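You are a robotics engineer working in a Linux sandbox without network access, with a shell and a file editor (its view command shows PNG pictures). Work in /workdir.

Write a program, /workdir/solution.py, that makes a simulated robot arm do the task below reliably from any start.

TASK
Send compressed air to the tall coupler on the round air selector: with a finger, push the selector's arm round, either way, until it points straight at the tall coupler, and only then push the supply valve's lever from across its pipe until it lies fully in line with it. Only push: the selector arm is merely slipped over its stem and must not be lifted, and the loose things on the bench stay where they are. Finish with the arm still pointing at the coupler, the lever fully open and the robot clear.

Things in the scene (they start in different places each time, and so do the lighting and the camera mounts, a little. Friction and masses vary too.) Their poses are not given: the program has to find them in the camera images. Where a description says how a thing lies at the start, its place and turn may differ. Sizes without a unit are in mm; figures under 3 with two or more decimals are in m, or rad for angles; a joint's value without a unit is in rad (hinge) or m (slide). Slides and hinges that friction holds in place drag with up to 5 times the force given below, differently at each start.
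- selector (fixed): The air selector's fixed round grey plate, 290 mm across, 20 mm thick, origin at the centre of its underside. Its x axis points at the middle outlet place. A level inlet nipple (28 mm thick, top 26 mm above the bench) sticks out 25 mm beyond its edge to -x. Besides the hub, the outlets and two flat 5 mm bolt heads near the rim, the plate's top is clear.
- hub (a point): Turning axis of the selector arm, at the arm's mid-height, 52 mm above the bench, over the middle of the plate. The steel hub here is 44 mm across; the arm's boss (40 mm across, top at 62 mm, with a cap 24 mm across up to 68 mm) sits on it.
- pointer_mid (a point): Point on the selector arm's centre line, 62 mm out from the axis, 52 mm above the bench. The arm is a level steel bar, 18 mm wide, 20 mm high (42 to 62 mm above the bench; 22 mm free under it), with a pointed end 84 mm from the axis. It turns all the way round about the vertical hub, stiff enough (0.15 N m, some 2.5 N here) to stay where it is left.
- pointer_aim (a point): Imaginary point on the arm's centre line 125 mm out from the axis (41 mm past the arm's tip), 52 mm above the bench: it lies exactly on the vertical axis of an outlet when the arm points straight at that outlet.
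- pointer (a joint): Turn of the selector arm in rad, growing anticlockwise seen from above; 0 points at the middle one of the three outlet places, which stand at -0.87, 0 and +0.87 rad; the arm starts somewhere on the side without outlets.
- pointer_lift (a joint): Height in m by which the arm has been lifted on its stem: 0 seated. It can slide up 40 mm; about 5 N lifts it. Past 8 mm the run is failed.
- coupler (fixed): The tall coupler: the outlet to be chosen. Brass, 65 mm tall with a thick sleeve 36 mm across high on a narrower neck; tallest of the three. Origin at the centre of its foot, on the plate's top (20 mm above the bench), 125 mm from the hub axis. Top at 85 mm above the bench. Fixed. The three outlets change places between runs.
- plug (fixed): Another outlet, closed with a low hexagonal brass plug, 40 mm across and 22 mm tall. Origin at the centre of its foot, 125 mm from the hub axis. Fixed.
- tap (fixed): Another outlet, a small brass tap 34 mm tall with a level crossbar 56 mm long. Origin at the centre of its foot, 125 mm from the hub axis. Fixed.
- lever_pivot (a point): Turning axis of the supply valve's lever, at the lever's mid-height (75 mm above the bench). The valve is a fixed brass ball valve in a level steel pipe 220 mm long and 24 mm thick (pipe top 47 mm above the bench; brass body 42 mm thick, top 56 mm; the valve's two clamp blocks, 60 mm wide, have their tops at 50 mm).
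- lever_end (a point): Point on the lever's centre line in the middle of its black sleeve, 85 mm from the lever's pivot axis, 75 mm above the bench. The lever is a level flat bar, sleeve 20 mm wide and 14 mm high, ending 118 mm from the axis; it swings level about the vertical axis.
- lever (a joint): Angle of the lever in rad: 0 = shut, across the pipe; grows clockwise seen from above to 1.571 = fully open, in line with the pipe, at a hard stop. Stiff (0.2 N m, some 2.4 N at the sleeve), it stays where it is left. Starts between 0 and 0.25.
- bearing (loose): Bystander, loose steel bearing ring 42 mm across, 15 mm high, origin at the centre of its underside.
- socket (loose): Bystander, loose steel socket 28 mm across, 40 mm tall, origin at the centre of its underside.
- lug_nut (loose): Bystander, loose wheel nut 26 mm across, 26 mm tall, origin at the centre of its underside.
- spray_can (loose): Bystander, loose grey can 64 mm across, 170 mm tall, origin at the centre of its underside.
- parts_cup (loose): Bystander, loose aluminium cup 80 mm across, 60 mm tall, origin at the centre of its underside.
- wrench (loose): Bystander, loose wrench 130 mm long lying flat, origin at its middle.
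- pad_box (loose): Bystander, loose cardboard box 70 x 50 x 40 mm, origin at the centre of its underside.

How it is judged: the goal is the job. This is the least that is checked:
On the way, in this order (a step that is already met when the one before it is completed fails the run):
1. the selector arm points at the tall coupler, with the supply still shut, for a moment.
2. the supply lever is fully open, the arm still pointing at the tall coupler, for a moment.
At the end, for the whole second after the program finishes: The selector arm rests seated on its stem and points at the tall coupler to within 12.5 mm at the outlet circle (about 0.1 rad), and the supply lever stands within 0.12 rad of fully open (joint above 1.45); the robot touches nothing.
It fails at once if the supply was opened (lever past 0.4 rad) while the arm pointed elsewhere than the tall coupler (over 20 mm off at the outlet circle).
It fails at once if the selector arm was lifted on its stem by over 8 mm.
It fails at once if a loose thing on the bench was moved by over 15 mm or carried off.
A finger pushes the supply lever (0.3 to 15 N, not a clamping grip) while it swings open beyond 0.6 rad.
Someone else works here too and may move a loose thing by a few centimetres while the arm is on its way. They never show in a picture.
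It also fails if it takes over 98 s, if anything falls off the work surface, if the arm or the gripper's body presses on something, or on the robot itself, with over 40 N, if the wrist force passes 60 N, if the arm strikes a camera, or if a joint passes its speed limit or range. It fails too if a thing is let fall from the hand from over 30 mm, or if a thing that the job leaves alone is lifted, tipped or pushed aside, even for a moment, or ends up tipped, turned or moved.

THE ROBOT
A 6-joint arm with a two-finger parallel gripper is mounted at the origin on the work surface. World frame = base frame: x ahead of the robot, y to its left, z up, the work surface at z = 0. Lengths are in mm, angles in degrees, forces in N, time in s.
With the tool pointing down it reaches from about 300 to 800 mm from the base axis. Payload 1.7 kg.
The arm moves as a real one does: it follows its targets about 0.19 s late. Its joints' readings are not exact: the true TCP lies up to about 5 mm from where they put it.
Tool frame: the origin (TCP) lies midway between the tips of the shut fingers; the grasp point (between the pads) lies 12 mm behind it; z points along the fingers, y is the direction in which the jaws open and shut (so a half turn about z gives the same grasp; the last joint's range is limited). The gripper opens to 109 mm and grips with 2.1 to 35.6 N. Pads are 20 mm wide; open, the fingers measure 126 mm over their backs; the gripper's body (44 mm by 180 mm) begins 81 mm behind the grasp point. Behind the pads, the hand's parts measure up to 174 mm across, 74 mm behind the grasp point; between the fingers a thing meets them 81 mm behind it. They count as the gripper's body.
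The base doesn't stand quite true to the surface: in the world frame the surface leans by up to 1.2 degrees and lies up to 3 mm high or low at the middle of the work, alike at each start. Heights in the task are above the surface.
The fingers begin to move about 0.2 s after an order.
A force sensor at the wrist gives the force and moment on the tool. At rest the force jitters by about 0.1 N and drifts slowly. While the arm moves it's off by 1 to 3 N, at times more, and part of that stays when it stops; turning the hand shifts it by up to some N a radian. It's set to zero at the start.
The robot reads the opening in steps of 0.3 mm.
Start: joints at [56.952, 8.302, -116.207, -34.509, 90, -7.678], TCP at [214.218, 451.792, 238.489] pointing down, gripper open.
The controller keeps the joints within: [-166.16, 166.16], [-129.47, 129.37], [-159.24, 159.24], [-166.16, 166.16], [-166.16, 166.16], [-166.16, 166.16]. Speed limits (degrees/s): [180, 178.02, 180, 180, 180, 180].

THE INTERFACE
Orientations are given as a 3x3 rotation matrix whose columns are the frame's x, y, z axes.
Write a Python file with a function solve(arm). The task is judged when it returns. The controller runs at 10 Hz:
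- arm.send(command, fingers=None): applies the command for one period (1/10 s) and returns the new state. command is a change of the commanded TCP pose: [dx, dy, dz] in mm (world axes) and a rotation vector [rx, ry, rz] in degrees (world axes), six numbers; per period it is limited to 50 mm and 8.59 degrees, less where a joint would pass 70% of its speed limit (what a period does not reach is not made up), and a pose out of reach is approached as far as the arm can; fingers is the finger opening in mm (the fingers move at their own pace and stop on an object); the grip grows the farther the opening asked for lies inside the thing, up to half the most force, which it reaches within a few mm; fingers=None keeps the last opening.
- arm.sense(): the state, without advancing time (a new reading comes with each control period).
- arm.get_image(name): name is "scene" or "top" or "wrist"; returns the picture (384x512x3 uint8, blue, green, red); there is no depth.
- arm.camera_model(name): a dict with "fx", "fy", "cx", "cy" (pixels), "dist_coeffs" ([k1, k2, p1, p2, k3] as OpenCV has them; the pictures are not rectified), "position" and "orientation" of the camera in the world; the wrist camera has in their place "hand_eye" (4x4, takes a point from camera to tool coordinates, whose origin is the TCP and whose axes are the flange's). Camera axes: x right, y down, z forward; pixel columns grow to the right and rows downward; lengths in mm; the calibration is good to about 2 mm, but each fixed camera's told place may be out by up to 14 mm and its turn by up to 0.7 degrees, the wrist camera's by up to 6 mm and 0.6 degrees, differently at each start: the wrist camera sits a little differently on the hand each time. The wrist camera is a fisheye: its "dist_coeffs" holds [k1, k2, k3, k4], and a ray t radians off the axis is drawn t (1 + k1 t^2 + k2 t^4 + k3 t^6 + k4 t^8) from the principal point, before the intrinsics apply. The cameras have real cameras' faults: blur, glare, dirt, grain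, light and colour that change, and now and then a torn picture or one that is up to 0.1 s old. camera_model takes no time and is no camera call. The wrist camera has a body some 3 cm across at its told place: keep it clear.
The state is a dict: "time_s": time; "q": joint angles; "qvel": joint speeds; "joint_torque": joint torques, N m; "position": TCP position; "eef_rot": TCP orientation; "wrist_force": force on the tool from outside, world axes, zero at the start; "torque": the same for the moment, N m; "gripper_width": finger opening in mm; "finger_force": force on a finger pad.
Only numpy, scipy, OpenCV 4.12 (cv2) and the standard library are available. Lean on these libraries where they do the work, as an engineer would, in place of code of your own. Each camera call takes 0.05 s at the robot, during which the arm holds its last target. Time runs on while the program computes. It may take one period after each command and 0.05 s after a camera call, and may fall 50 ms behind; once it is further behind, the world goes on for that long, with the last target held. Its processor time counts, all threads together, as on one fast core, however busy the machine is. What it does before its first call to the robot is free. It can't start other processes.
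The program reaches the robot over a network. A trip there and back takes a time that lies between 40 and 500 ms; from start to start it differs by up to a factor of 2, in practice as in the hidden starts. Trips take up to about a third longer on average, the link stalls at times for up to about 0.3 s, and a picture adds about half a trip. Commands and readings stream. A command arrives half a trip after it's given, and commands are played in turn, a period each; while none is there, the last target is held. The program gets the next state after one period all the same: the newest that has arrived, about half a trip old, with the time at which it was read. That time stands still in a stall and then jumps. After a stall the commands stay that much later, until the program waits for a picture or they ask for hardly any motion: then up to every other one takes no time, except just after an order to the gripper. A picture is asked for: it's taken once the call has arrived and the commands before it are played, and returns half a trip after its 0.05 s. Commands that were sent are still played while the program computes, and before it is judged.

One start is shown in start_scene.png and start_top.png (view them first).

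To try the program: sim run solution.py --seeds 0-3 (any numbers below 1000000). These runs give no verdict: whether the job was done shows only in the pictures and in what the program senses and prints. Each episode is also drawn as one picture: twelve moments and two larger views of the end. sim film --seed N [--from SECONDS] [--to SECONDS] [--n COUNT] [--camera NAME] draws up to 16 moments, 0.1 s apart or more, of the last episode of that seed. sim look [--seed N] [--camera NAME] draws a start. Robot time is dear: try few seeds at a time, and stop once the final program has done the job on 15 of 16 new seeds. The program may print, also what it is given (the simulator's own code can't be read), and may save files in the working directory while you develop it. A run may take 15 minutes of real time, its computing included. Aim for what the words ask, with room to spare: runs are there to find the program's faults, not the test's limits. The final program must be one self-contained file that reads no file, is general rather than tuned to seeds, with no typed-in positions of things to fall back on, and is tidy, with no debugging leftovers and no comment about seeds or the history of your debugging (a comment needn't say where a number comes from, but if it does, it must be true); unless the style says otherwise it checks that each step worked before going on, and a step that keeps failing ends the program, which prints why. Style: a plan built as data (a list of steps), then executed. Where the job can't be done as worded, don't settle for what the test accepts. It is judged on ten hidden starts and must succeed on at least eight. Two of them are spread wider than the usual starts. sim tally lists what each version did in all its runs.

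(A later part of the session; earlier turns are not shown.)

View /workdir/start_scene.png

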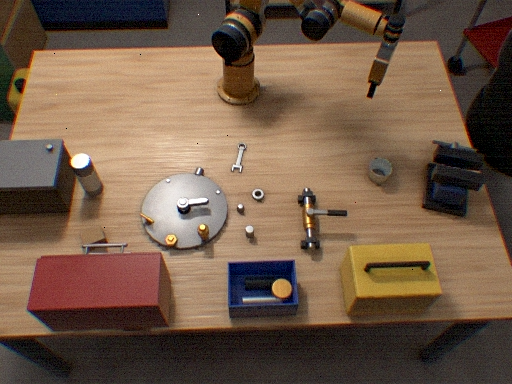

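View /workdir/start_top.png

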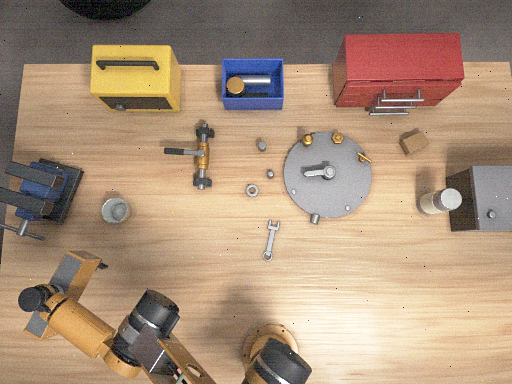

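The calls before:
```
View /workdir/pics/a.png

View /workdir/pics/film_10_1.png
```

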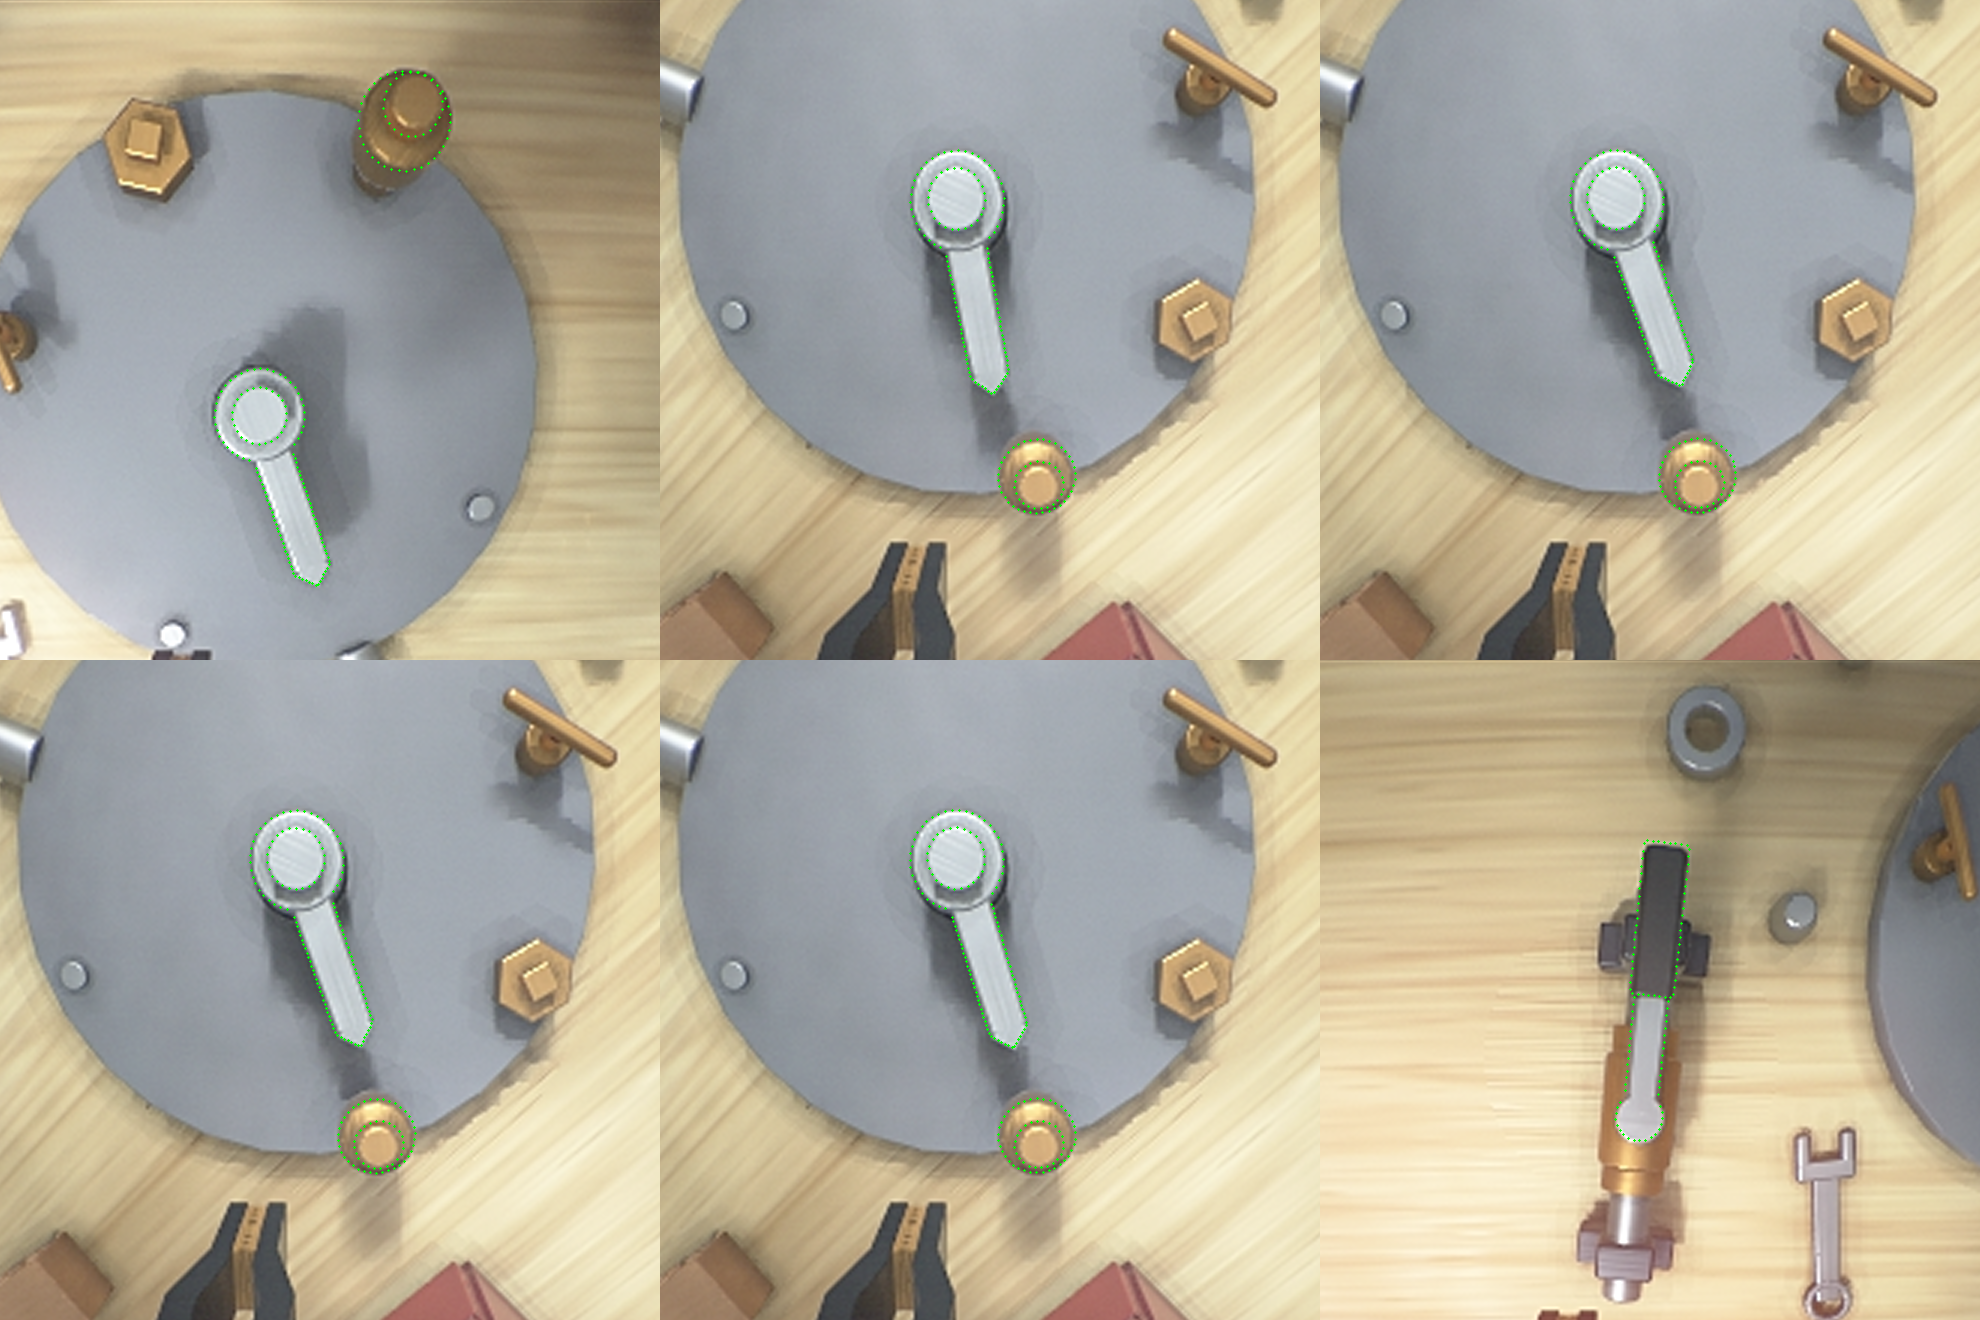

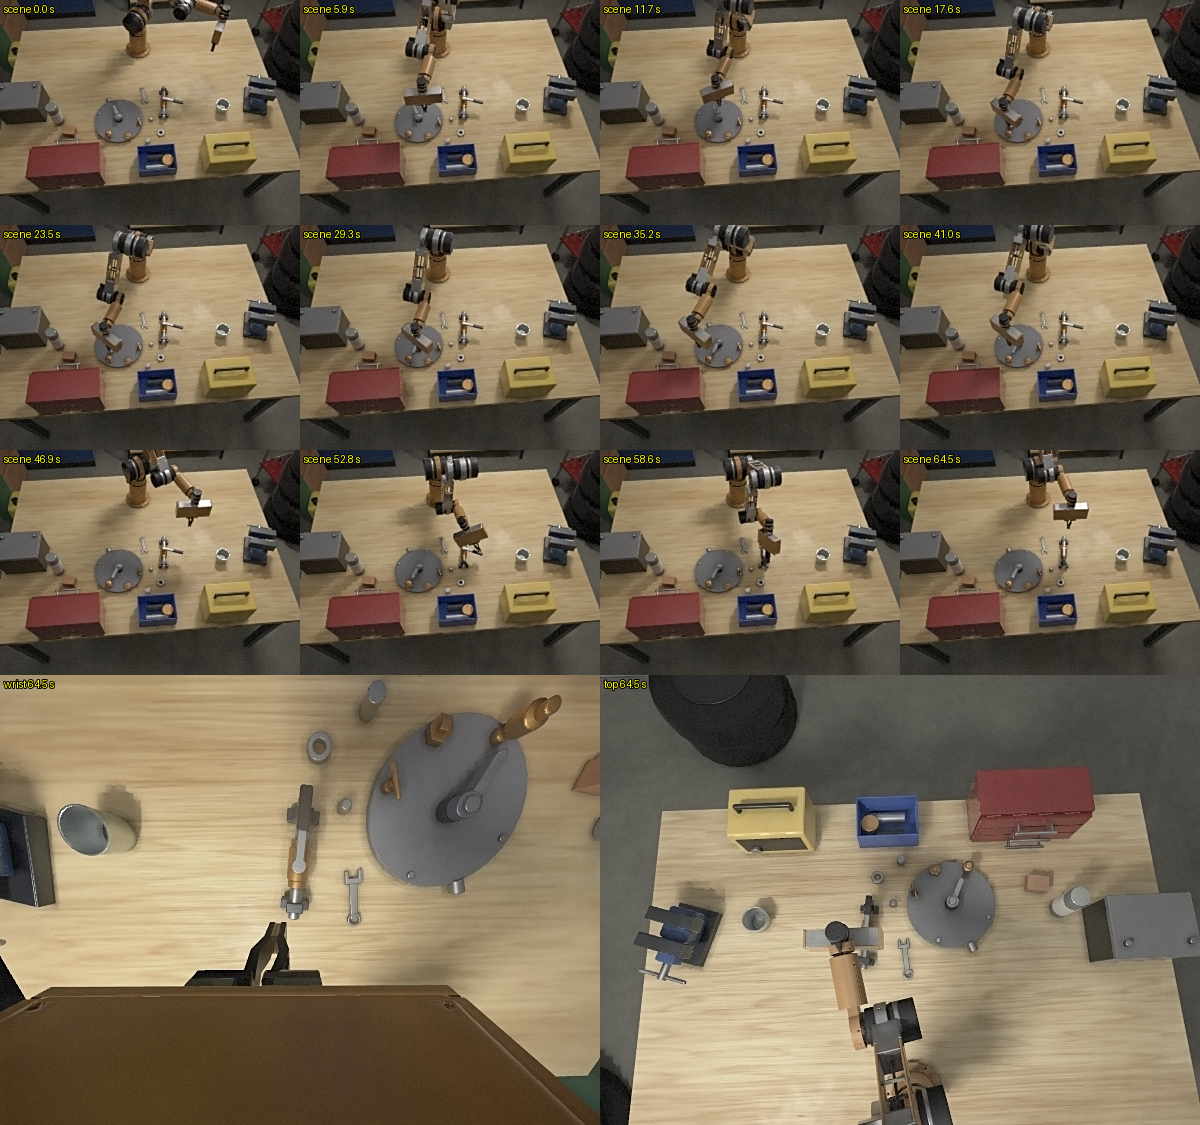

